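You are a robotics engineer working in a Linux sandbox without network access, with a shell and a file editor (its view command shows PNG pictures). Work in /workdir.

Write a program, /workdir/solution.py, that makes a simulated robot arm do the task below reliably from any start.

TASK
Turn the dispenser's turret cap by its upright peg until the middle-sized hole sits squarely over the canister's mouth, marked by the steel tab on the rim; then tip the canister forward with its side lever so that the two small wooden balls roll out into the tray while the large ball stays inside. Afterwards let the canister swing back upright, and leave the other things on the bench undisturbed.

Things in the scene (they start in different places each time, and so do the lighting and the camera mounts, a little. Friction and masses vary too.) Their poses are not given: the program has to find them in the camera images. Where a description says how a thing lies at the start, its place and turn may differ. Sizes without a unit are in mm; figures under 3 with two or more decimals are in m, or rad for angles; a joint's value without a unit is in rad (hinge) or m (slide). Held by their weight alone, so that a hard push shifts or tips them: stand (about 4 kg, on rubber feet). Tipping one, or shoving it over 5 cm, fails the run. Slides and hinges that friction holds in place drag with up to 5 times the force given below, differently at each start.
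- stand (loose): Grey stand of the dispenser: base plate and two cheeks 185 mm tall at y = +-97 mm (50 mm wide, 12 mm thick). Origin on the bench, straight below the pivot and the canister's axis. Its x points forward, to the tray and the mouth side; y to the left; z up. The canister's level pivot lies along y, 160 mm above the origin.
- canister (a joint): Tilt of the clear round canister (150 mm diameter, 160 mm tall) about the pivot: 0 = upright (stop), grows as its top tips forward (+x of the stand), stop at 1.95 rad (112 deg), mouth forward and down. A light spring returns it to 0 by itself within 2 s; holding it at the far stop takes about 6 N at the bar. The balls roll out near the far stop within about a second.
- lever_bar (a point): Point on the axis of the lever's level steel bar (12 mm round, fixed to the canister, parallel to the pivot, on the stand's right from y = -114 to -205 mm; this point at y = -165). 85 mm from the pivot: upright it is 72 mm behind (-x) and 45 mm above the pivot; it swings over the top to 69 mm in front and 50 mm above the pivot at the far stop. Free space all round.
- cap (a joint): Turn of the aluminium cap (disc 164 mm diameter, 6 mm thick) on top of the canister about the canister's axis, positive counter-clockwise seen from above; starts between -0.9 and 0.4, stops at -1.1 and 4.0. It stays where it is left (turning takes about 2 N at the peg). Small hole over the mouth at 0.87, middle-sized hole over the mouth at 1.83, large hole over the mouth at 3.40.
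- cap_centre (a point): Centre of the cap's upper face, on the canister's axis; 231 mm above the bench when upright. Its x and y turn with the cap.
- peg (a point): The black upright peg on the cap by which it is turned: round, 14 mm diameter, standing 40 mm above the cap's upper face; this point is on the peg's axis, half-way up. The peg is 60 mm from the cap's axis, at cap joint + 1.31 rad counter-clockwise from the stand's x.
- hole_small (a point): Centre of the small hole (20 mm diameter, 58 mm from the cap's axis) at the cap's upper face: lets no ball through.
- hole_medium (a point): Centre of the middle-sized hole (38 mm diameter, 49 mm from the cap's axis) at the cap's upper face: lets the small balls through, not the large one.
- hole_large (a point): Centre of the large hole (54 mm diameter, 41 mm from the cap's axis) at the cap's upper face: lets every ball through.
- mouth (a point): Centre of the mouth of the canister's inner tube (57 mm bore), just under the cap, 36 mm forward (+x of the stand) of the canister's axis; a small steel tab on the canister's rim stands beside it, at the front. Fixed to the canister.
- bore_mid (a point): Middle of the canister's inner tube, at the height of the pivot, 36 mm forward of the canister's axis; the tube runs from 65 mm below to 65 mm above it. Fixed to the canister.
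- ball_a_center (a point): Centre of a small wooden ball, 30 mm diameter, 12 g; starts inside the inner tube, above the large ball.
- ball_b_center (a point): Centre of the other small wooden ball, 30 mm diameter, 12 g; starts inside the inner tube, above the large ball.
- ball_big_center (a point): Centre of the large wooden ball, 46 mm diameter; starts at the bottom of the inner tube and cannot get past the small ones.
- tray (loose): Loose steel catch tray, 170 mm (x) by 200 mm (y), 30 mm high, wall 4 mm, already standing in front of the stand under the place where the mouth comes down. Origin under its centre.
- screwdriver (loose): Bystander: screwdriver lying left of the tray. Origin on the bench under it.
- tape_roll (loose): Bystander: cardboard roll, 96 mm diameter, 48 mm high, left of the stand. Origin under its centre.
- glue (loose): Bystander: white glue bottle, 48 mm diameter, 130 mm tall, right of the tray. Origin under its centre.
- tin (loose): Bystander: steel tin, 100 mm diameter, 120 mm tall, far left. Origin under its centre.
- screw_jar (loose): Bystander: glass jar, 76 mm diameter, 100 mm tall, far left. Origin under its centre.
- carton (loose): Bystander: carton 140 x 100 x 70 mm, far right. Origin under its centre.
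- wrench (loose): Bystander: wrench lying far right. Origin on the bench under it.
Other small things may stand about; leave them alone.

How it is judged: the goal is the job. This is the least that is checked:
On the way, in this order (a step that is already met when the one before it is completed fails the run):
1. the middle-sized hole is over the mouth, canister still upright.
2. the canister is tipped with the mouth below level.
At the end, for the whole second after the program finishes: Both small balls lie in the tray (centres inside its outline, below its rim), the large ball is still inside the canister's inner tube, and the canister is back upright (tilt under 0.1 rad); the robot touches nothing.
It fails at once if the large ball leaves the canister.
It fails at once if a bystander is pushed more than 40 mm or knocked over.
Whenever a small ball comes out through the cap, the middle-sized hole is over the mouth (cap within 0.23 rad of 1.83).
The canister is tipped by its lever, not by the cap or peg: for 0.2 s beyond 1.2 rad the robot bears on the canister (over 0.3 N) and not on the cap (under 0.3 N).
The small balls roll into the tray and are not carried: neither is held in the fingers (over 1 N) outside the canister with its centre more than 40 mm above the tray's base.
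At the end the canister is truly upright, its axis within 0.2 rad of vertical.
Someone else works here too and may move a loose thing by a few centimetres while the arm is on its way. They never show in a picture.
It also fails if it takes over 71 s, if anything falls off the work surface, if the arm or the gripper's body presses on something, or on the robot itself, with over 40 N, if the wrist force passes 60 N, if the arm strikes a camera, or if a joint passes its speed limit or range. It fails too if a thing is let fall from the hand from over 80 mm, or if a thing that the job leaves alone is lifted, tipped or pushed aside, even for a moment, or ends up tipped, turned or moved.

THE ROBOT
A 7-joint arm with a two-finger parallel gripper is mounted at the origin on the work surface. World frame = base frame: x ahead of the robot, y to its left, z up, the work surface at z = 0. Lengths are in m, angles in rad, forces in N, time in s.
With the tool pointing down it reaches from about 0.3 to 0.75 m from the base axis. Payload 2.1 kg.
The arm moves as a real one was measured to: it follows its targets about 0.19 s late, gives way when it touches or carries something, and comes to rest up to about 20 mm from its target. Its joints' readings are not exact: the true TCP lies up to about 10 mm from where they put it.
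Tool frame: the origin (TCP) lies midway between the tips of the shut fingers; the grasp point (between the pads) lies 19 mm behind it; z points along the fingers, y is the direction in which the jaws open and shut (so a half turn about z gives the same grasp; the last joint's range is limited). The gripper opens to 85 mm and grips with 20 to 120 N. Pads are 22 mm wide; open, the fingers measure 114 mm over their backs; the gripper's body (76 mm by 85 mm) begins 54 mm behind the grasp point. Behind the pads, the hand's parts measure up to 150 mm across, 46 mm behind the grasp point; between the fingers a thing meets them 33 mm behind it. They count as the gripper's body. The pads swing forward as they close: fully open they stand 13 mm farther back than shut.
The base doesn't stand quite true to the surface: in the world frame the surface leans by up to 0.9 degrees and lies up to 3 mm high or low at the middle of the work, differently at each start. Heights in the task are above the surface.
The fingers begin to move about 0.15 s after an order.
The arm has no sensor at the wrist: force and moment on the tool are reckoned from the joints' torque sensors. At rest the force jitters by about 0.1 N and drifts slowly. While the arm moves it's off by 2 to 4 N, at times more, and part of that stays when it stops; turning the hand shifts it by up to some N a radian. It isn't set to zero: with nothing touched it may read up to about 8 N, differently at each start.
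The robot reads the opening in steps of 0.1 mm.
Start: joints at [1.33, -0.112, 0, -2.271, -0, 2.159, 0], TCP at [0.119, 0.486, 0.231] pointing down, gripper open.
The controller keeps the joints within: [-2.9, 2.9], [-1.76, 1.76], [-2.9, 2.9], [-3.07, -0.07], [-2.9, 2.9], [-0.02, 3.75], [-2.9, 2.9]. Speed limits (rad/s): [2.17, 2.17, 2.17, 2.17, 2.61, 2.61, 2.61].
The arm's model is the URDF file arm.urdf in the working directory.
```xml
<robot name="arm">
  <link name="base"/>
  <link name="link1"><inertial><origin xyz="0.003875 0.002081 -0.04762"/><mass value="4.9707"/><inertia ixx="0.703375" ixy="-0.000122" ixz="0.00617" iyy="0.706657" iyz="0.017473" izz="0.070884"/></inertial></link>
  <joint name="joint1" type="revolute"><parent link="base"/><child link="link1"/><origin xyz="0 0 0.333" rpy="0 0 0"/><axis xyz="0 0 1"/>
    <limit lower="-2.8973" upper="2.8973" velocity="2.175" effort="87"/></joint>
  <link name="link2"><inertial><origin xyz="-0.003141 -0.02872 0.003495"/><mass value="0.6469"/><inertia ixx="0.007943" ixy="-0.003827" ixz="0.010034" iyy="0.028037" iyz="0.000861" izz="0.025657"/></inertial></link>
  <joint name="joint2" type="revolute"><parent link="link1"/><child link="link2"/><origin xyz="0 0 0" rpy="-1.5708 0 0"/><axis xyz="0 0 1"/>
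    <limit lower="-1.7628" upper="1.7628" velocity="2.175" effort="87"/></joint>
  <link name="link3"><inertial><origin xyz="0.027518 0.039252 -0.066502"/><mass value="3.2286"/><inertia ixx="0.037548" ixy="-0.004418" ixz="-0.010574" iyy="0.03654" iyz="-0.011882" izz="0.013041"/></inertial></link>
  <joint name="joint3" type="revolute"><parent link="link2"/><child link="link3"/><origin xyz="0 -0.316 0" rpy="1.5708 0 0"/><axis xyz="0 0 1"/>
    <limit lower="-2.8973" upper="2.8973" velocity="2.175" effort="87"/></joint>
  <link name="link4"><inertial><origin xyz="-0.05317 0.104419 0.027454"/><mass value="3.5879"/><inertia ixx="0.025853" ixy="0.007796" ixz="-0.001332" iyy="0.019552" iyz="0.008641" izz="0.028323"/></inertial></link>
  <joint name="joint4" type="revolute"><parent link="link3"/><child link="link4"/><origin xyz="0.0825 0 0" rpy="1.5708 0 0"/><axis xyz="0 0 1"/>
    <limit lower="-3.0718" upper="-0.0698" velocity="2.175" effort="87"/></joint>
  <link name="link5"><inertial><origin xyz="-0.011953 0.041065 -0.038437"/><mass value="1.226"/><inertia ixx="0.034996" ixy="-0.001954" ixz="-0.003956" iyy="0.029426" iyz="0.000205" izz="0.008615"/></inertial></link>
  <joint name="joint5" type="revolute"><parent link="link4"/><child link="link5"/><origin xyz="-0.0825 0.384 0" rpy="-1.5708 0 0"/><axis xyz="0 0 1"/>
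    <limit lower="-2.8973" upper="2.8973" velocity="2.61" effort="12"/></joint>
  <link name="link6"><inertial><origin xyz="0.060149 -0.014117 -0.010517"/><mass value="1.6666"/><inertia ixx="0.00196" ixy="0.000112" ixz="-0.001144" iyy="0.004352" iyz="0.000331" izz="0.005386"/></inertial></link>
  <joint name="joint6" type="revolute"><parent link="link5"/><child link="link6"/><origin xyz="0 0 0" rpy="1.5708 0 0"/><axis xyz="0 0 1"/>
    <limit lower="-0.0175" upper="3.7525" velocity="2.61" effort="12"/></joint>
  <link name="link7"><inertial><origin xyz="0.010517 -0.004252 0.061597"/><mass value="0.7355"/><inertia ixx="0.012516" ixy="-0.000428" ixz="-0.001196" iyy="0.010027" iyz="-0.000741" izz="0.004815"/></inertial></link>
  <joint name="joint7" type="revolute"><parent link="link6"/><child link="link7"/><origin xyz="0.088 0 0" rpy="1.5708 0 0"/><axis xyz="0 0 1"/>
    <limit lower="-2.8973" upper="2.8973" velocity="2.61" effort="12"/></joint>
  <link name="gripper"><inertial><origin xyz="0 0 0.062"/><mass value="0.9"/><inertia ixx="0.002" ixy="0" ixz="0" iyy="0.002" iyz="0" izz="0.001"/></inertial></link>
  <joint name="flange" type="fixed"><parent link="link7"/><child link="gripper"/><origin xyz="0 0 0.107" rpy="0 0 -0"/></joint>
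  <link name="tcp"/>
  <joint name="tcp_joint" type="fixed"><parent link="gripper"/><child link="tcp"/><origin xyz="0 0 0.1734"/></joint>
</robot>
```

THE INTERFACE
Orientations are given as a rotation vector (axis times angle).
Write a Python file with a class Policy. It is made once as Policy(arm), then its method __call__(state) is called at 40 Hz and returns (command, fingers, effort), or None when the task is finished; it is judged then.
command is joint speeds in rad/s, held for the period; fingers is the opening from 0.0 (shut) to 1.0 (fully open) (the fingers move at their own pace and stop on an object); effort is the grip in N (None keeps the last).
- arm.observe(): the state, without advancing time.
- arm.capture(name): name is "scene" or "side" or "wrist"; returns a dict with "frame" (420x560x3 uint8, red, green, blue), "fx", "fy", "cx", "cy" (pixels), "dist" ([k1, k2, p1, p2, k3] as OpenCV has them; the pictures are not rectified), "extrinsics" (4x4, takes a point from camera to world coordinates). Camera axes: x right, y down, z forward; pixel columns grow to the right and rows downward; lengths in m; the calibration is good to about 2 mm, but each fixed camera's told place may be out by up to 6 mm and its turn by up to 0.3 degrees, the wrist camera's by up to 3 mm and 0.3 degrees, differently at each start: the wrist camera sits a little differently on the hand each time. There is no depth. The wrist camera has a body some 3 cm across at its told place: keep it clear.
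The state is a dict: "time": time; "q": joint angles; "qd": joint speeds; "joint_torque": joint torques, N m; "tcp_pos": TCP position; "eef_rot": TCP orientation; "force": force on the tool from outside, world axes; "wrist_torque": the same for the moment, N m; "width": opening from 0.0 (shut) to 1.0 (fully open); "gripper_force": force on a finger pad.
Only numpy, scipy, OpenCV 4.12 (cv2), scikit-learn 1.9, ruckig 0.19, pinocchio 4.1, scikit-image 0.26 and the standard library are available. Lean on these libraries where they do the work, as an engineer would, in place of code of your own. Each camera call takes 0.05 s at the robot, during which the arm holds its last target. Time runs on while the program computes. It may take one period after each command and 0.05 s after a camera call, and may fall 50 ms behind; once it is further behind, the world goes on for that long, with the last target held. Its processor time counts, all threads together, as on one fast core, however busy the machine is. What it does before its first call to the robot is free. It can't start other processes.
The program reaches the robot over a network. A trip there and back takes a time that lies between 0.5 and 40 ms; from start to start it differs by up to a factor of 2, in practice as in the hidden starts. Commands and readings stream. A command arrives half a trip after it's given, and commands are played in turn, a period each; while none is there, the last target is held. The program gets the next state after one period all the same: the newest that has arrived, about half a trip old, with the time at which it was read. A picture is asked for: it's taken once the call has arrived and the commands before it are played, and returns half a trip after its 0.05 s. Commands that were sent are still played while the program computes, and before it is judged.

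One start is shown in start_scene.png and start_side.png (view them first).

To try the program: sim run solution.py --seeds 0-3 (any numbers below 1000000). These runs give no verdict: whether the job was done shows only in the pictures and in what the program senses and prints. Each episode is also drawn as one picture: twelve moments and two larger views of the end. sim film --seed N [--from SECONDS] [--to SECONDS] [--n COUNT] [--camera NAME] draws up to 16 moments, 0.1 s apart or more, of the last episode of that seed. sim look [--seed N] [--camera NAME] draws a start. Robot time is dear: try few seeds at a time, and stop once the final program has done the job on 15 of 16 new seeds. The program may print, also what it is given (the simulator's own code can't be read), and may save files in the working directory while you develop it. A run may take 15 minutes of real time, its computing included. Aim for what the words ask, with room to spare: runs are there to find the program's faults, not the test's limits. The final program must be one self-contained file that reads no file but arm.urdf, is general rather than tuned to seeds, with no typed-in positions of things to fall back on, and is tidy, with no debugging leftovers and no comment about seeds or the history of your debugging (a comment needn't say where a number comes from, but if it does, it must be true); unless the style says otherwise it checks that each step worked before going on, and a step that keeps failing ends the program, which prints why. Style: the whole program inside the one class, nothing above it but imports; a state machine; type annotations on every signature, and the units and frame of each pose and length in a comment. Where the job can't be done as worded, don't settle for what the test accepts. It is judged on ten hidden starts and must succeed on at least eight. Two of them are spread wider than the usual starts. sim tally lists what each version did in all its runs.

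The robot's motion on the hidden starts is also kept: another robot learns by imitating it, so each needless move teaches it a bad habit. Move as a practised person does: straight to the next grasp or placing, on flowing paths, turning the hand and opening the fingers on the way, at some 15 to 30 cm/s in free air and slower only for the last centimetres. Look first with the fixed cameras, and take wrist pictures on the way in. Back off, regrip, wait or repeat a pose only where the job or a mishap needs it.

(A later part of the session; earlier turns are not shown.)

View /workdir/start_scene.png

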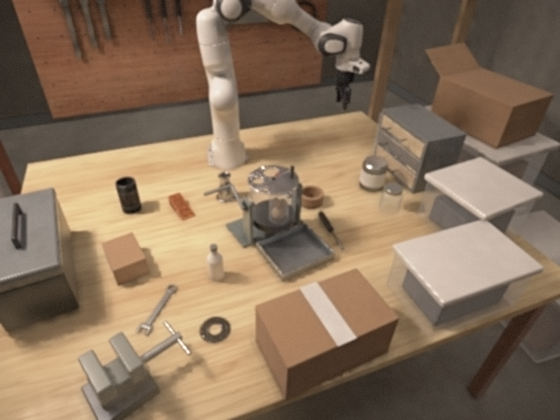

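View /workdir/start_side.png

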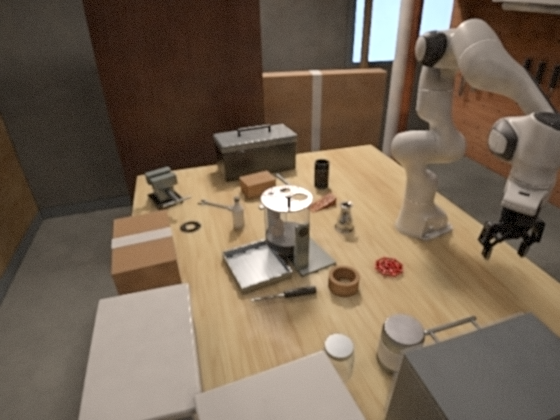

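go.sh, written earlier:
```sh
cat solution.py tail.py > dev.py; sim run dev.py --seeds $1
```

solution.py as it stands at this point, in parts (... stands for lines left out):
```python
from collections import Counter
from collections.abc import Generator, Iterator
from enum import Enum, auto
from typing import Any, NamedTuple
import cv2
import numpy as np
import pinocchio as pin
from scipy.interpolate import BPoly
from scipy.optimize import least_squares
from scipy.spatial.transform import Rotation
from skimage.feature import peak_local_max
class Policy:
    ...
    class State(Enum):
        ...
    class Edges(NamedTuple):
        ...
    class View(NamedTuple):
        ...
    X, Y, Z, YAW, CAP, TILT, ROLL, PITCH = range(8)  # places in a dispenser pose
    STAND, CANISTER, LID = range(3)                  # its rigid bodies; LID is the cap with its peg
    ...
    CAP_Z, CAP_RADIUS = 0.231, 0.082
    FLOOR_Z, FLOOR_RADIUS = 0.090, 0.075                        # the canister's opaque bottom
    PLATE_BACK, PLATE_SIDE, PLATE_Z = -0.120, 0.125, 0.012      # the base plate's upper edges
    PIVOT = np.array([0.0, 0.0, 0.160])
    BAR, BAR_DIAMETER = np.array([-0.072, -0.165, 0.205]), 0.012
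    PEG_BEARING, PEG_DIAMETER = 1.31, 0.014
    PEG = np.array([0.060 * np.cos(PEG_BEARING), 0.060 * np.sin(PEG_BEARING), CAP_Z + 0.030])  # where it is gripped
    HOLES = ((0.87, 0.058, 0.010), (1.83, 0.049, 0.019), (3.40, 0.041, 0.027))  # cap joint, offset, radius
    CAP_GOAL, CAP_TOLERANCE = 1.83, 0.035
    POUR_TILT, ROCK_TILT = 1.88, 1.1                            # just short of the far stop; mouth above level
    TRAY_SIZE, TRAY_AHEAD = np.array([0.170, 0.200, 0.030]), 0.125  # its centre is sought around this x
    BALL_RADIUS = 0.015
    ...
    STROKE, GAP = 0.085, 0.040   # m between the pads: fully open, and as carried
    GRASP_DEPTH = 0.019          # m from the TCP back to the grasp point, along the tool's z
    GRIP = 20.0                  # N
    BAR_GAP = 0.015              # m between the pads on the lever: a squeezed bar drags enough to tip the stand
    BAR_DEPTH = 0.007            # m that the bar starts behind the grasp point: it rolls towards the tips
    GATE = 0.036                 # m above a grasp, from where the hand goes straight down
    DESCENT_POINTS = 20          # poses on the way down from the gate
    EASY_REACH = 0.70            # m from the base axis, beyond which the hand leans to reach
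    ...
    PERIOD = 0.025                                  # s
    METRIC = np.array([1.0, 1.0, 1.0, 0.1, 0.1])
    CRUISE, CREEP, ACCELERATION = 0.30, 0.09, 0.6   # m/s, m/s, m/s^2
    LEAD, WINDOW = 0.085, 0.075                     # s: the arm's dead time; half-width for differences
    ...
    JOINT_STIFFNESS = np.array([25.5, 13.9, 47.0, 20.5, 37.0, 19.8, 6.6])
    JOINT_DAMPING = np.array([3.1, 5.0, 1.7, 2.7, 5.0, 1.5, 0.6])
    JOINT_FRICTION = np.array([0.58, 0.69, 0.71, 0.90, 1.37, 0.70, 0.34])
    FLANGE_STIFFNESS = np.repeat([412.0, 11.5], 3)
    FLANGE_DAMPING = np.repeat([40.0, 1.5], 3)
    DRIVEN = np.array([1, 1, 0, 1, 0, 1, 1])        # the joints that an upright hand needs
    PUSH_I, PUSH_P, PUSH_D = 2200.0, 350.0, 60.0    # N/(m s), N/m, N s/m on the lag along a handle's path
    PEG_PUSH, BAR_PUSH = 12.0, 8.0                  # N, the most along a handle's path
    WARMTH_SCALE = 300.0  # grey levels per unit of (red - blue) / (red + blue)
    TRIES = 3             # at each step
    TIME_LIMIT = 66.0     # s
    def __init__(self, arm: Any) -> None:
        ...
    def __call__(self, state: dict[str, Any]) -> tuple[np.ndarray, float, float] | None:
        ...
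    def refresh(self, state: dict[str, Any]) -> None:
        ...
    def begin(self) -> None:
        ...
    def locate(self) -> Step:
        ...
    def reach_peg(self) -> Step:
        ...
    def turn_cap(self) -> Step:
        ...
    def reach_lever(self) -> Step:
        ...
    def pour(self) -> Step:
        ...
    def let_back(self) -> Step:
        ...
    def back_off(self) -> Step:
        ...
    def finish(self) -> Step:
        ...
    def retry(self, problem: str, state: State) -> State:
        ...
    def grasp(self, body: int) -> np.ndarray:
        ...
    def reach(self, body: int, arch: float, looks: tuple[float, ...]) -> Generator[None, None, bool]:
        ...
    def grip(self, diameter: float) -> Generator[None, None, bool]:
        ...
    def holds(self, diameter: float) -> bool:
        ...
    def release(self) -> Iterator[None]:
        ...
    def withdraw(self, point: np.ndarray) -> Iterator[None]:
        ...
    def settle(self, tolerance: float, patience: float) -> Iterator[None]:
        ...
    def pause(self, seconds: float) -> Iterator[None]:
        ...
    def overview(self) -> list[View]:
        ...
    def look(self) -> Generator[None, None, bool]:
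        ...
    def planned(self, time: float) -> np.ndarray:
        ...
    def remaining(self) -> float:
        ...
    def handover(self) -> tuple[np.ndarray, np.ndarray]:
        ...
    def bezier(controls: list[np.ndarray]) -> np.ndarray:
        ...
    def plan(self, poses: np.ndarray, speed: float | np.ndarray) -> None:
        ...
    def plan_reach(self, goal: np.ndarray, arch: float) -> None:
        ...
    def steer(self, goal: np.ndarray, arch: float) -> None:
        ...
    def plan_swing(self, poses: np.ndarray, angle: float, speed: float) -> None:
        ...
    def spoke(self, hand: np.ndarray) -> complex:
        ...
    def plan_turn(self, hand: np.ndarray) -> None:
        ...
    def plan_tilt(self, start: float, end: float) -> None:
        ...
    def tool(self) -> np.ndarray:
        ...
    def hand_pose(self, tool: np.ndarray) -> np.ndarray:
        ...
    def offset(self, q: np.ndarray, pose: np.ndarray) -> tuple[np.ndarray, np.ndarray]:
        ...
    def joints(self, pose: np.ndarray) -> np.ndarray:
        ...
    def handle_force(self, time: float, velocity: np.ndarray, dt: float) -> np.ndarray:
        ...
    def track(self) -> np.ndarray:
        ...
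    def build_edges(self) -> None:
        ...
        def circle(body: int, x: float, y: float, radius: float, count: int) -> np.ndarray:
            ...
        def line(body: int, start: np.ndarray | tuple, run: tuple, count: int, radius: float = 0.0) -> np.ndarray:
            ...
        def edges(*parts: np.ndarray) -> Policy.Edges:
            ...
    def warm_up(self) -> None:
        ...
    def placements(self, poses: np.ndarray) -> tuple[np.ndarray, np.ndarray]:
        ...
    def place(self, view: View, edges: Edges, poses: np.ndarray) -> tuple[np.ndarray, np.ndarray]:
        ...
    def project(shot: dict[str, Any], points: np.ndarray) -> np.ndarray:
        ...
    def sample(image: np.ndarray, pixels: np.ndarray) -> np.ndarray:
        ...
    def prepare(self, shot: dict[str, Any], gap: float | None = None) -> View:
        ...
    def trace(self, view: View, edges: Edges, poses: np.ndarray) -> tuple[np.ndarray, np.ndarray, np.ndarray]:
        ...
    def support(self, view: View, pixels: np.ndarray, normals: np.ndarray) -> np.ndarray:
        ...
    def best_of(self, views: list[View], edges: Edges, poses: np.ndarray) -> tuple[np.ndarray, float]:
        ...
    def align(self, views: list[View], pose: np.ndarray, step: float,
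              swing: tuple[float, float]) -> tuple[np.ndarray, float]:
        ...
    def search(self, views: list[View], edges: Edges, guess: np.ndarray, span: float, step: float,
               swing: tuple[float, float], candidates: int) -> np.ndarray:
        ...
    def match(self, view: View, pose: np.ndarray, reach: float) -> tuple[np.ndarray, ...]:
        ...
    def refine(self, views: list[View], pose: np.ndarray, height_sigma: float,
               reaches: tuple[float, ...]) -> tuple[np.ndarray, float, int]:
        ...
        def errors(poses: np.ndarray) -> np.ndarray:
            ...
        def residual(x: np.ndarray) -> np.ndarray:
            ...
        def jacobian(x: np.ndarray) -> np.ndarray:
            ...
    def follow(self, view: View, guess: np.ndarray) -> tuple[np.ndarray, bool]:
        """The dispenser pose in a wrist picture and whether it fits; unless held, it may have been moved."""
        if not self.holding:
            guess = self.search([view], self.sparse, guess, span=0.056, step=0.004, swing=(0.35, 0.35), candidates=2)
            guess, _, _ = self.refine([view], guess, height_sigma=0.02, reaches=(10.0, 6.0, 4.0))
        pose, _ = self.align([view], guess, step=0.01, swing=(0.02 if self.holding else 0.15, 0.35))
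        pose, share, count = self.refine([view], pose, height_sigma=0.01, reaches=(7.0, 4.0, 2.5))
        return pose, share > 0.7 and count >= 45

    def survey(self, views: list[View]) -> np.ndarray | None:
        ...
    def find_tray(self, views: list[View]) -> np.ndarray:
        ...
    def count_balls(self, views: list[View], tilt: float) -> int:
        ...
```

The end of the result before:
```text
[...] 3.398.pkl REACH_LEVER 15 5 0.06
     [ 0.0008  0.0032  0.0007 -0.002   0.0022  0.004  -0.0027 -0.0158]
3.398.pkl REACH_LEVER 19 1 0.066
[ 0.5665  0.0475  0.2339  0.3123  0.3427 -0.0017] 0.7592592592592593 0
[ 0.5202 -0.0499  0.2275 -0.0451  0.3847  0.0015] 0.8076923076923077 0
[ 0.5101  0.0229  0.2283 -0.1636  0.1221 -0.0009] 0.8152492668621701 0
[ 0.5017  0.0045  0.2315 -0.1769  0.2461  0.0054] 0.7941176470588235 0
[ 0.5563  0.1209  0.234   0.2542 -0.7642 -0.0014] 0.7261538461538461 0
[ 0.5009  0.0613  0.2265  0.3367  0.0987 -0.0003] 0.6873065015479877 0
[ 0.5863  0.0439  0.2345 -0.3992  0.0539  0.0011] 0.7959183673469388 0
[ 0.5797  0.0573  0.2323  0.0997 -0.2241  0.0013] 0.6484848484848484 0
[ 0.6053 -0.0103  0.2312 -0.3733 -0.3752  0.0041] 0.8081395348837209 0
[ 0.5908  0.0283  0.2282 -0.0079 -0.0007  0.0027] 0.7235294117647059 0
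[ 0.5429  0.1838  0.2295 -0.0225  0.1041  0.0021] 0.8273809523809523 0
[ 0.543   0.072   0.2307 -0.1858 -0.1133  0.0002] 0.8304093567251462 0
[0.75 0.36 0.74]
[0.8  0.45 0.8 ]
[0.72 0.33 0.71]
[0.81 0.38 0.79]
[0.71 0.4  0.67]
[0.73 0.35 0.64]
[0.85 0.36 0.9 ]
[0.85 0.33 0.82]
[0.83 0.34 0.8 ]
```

```bash
cd /workdir; python - <<'E'
s=open('solution.py').read()
a="        return pose, share > 0.7 and count >= 45\n"
assert a in s
s=s.replace(a,"        return pose, share > 0.7 and count >= 45 and np.abs(pose[self.ROLL:]).max() < 0.05\n")
open('solution.py','w').write(s)
E
mkdir -p data/old; mv data/r_* data/old/; bash go.sh 200-207 | grep -v " err "
```

```text
seed 200: ran (14.7 s, 0.34 s of it while the program computed)
  peaks (forces smoothed over 0.04 s; joint_speed as a share of its limit): {'wrist_N': 7.5, 'joint_speed': 0.64}
  printed:
       0.00 fit [ 0.566  0.165  0.227  0.312 -0.794 -0.002  0.002 -0.024] 0.86 278 [0.21 0.01]
       2.21 fit [ 0.581  0.156  0.235  0.326 -0.794 -0.001 -0.001 -0.027] 0.96 94 [0.08 0.  ]
       2.63 fit [ 0.579  0.156  0.234  0.326 -0.794 -0.    -0.011 -0.034] 0.97 132 [0.06 0.  ]
       3.67 fit [ 0.576  0.158  0.236  0.335 -0.801 -0.001 -0.012 -0.038] 0.96 94 [0.03 0.  ]
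       5.39 fit [ 0.577  0.16   0.237  0.35   1.241 -0.002 -0.005 -0.028] 0.94 103 [0.03 0.  ]
       6.14 fit [ 0.578  0.16   0.236  0.337  1.859  0.001 -0.008 -0.027] 0.95 99 [0.04 0.  ]
       6.79 fit [ 0.576  0.158  0.237  0.337  1.857 -0.001 -0.005 -0.035] 0.88 106 [0.09 0.  ]
       13.04 fit [ 0.566  0.165  0.225  0.315  1.902 -0.001 -0.    -0.025] 0.8 259 [0.32 0.14]
    Done: both small balls are in the tray and the canister is upright.
    data/r_1799217614.503.pkl
seed 201: ran (14.19 s, 0.28 s of it while the program computed)
  peaks (forces smoothed over 0.04 s; joint_speed as a share of its limit): {'wrist_N': 7.6, 'joint_speed': 0.66}
  printed:
       0.00 fit [ 0.516  0.057  0.228  0.433 -0.284  0.002  0.009 -0.019] 0.84 270 [0.27 0.  ]
       2.20 fit [ 0.523  0.048  0.234  0.443 -0.305 -0.001  0.015 -0.027] 0.98 130 [0.09 0.01]
       2.61 fit [ 0.523  0.047  0.231  0.438 -0.299 -0.002  0.006 -0.028] 0.99 141 [0.08 0.  ]
       3.63 fit [ 0.521  0.047  0.232  0.442 -0.3   -0.004  0.006 -0.031] 0.98 92 [0.03 0.  ]
       5.03 fit [ 0.521  0.049  0.232  0.443  1.249 -0.002  0.006 -0.016] 0.95 104 [0.04 0.  ]
       5.76 fit [ 0.52   0.048  0.231  0.438  1.825  0.001  0.002 -0.02 ] 0.97 100 [0.04 0.  ]
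       6.38 fit [ 0.519  0.048  0.232  0.438  1.822 -0.001  0.002 -0.022] 0.98 124 [0.11 0.01]
       12.66 fit [ 0.517  0.058  0.228  0.448  1.82   0.     0.011 -0.019] 0.8 257 [0.25 0.02]
    Done: both small balls are in the tray and the canister is upright.
    data/r_1799217614.156.pkl
seed 202: ran (15.36 s, 0.33 s of it while the program computed)
  peaks (forces smoothed over 0.04 s; joint_speed as a share of its limit): {'wrist_N': 10.94, 'joint_speed': 0.65}
  printed:
       0.00 fit [ 0.53   0.061  0.224  0.248 -0.843  0.001 -0.005 -0.012] 0.83 268 [0.24 0.  ]
       2.33 fit [ 0.545  0.058  0.233  0.245 -0.86  -0.001  0.01  -0.017] 0.92 93 [0.07 0.  ]
       2.73 fit [ 0.542  0.056  0.232  0.255 -0.865 -0.001  0.003 -0.022] 0.98 131 [0.08 0.  ]
       3.78 fit [ 0.54   0.057  0.232  0.252 -0.861 -0.001 -0.001 -0.025] 0.99 97 [0.03 0.  ]
       5.57 fit [ 0.541  0.062  0.232  0.249  1.3   -0.002  0.002 -0.014] 0.86 95 [0.03 0.  ]
       6.82 fit [ 0.539  0.063  0.233  0.247  1.833 -0.002 -0.006 -0.015] 0.99 105 [0.05 0.  ]
       7.47 fit [ 0.539  0.063  0.233  0.247  1.828 -0.002 -0.006 -0.017] 0.99 117 [0.06 0.  ]
       13.72 fit [ 0.529  0.059  0.223  0.25   1.809 -0.002  0.008 -0.014] 0.74 239 [0.27 0.  ]
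    Done: both small balls are in the tray and the canister is upright.
    data/r_1799217612.582.pkl
seed 203: ran (13.76 s, 0.19 s of it while the program computed)
  peaks (forces smoothed over 0.04 s; joint_speed as a share of its limit): {'wrist_N': 8.71, 'joint_speed': 0.63}
  printed:
       0.00 fit [ 0.576  0.123  0.226 -0.149  0.322  0.003 -0.015  0.001] 0.81 277 [0.23 0.03]
       2.15 fit [ 0.589  0.119  0.236 -0.137  0.268 -0.004 -0.005 -0.017] 0.98 127 [0.09 0.  ]
       2.55 fit [ 0.589  0.119  0.233 -0.14   0.278 -0.002 -0.013 -0.02 ] 0.97 140 [0.11 0.  ]
       3.58 fit [ 0.586  0.121  0.234 -0.129  0.274 -0.002 -0.016 -0.024] 0.95 102 [0.05 0.  ]
       4.58 fit [ 0.586  0.121  0.235 -0.121  1.16  -0.004 -0.011 -0.021] 0.97 108 [0.03 0.  ]
       5.36 fit [ 0.587  0.121  0.234 -0.126  1.842 -0.002 -0.015 -0.016] 0.95 96 [0.04 0.  ]
       5.96 fit [ 0.585  0.121  0.235 -0.134  1.853 -0.003 -0.016 -0.026] 0.9 109 [0.07 0.  ]
       12.26 fit [ 0.576  0.121  0.227 -0.141  1.823  0.002 -0.009 -0.001] 0.74 254 [0.26 0.  ]
    Done: both small balls are in the tray and the canister is upright.
    data/r_1799217616.267.pkl
seed 204: ran (13.91 s, 0.23 s of it while the program computed)
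  peaks (forces smoothed over 0.04 s; joint_speed as a share of its limit): {'wrist_N': 7.34, 'joint_speed': 0.64}
  printed:
       0.00 fit [ 0.526  0.136  0.231 -0.017  0.346  0.001 -0.001 -0.006] 0.81 273 [0.31 0.  ]
       1.98 fit [ 0.535  0.129  0.239 -0.017  0.325 -0.004  0.006 -0.017] 0.93 127 [0.09 0.  ]
       2.38 fit [ 0.534  0.127  0.237 -0.017  0.324 -0.001 -0.002 -0.022] 0.97 147 [0.09 0.  ]
       3.42 fit [ 0.532  0.128  0.237 -0.011  0.327 -0.004 -0.003 -0.025] 0.95 103 [0.04 0.  ]
       4.38 fit [ 0.532  0.13   0.238 -0.01   1.209 -0.001  0.007 -0.018] 0.95 104 [0.03 0.  ]
       5.13 fit [ 0.532  0.13   0.237 -0.013  1.83   0.001  0.006 -0.016] 0.97 100 [0.03 0.  ]
       5.76 fit [ 0.531  0.13   0.238 -0.013  1.833 -0.001  0.005 -0.025] 0.96 119 [0.06 0.  ]
       12.38 fit [ 0.525  0.135  0.231 -0.016  1.812  0.     0.001 -0.007] 0.8 269 [0.18 0.  ]
    Done: both small balls are in the tray and the canister is upright.
    data/r_1799217664.669.pkl
seed 205: ran (15.33 s, 0.17 s of it while the program computed)
  peaks (forces smoothed over 0.04 s; joint_speed as a share of its limit): {'wrist_N': 7.61, 'joint_speed': 0.63}
  printed:
       0.00 fit [ 0.574 -0.085  0.232 -0.42  -0.854  0.001 -0.005 -0.013] 0.63 219 [0.27 0.01]
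       2.93 fit [ 0.59  -0.095  0.233 -0.414 -0.878 -0.001 -0.002 -0.013] 0.99 76 [0.08 0.  ]
       3.34 fit [ 0.587 -0.092  0.236 -0.419 -0.875 -0.001 -0.019 -0.019] 0.99 113 [0.08 0.  ]
       4.37 fit [ 0.586 -0.09   0.236 -0.414 -0.88  -0.002 -0.019 -0.022] 0.99 98 [0.04 0.  ]
       6.14 fit [ 0.586 -0.092  0.237 -0.405  1.168  0.    -0.003 -0.022] 0.95 105 [0.04 0.  ]
       6.94 fit [ 0.588 -0.093  0.237 -0.411  1.843  0.002 -0.006 -0.017] 0.95 98 [0.04 0.  ]
       7.57 fit [ 0.586 -0.093  0.238 -0.413  1.843  0.    -0.01  -0.023] 0.97 122 [0.04 0.  ]
       13.85 fit [ 0.575 -0.083  0.232 -0.41   1.876  0.002 -0.007 -0.011] 0.59 202 [0.19 0.  ]
    Done: both small balls are in the tray and the canister is upright.
    data/r_1799217669.396.pkl
seed 206: ran (14.2 s, 0.14 s of it while the program computed)
  peaks (forces smoothed over 0.04 s; joint_speed as a share of its limit): {'wrist_N': 7.51, 'joint_speed': 0.65}
  printed:
       0.00 fit [ 0.574  0.081  0.228 -0.009 -0.179  0.001 -0.002 -0.009] 0.82 281 [0.19 0.  ]
       2.28 fit [ 0.584  0.075  0.233  0.021 -0.235 -0.001  0.001 -0.027] 0.96 112 [0.07 0.  ]
       2.68 fit [ 0.582  0.076  0.232  0.021 -0.239 -0.001 -0.011 -0.033] 0.97 149 [0.08 0.  ]
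       3.71 fit [ 0.579  0.078  0.233  0.025 -0.23  -0.002 -0.014 -0.034] 0.97 92 [0.03 0.  ]
       5.06 fit [ 0.58   0.078  0.234  0.04   1.223 -0.002 -0.002 -0.027] 0.94 102 [0.04 0.  ]
       5.82 fit [ 0.581  0.077  0.232  0.032  1.834  0.002 -0.005 -0.023] 0.97 99 [0.03 0.  ]
       6.47 fit [ 0.579  0.076  0.234  0.028  1.838  0.001 -0.004 -0.032] 0.93 116 [0.1 0. ]
       12.72 fit [ 0.573  0.082  0.228 -0.003  1.84  -0.001 -0.003 -0.013] 0.84 285 [0.2 0. ]
    Done: both small balls are in the tray and the canister is upright.
    data/r_1799217672.318.pkl
seed 207: ran (14.74 s, 0.16 s of it while the program computed)
  peaks (forces smoothed over 0.04 s; joint_speed as a share of its limit): {'wrist_N': 7.51, 'joint_speed': 0.64}
  printed:
       0.00 fit [ 0.572 -0.012  0.233 -0.014 -0.63  -0.001  0.003 -0.016] 0.69 233 [0.21 0.  ]
       2.58 fit [ 0.574 -0.022  0.238 -0.043 -0.51   0.    -0.003 -0.003] 0.98 101 [0.09 0.  ]
       2.95 fit [ 0.573 -0.022  0.237 -0.039 -0.516  0.    -0.012 -0.008] 0.91 136 [0.11 0.  ]
       4.00 fit [ 0.571 -0.02   0.237 -0.042 -0.501 -0.001 -0.014 -0.008] 0.97 89 [0.02 0.  ]
       5.53 fit [ 0.573 -0.022  0.238 -0.036  1.19  -0.003 -0.008 -0.006] 0.94 105 [0.04 0.  ]
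       6.33 fit [ 0.575 -0.022  0.238 -0.035  1.831 -0.001 -0.009 -0.006] 0.98 104 [0.03 0.  ]
       6.96 fit [ 0.574 -0.022  0.238 -0.04   1.836 -0.    -0.011 -0.009] 0.95 121 [0.06 0.01]
       13.23 fit [ 0.574 -0.012  0.234 -0.009  1.853  0.     0.002 -0.013] 0.66 223 [0.23 0.  ]
    Done: both small balls are in the tray and the canister is upright.
    data/r_1799217673.057.pkl
seed 200 drawn, picture: /workdir/pics/film_34_200.png
seed 201 drawn, picture: /workdir/pics/film_34_201.png
seed 202 drawn, picture: /workdir/pics/film_34_202.png
seed 203 drawn, picture: /workdir/pics/film_34_203.png
seed 204 drawn, picture: /workdir/pics/film_34_204.png
seed 205 drawn, picture: /workdir/pics/film_34_205.png
seed 206 drawn, picture: /workdir/pics/film_34_206.png
seed 207 drawn, picture: /workdir/pics/film_34_207.png
8 run
```

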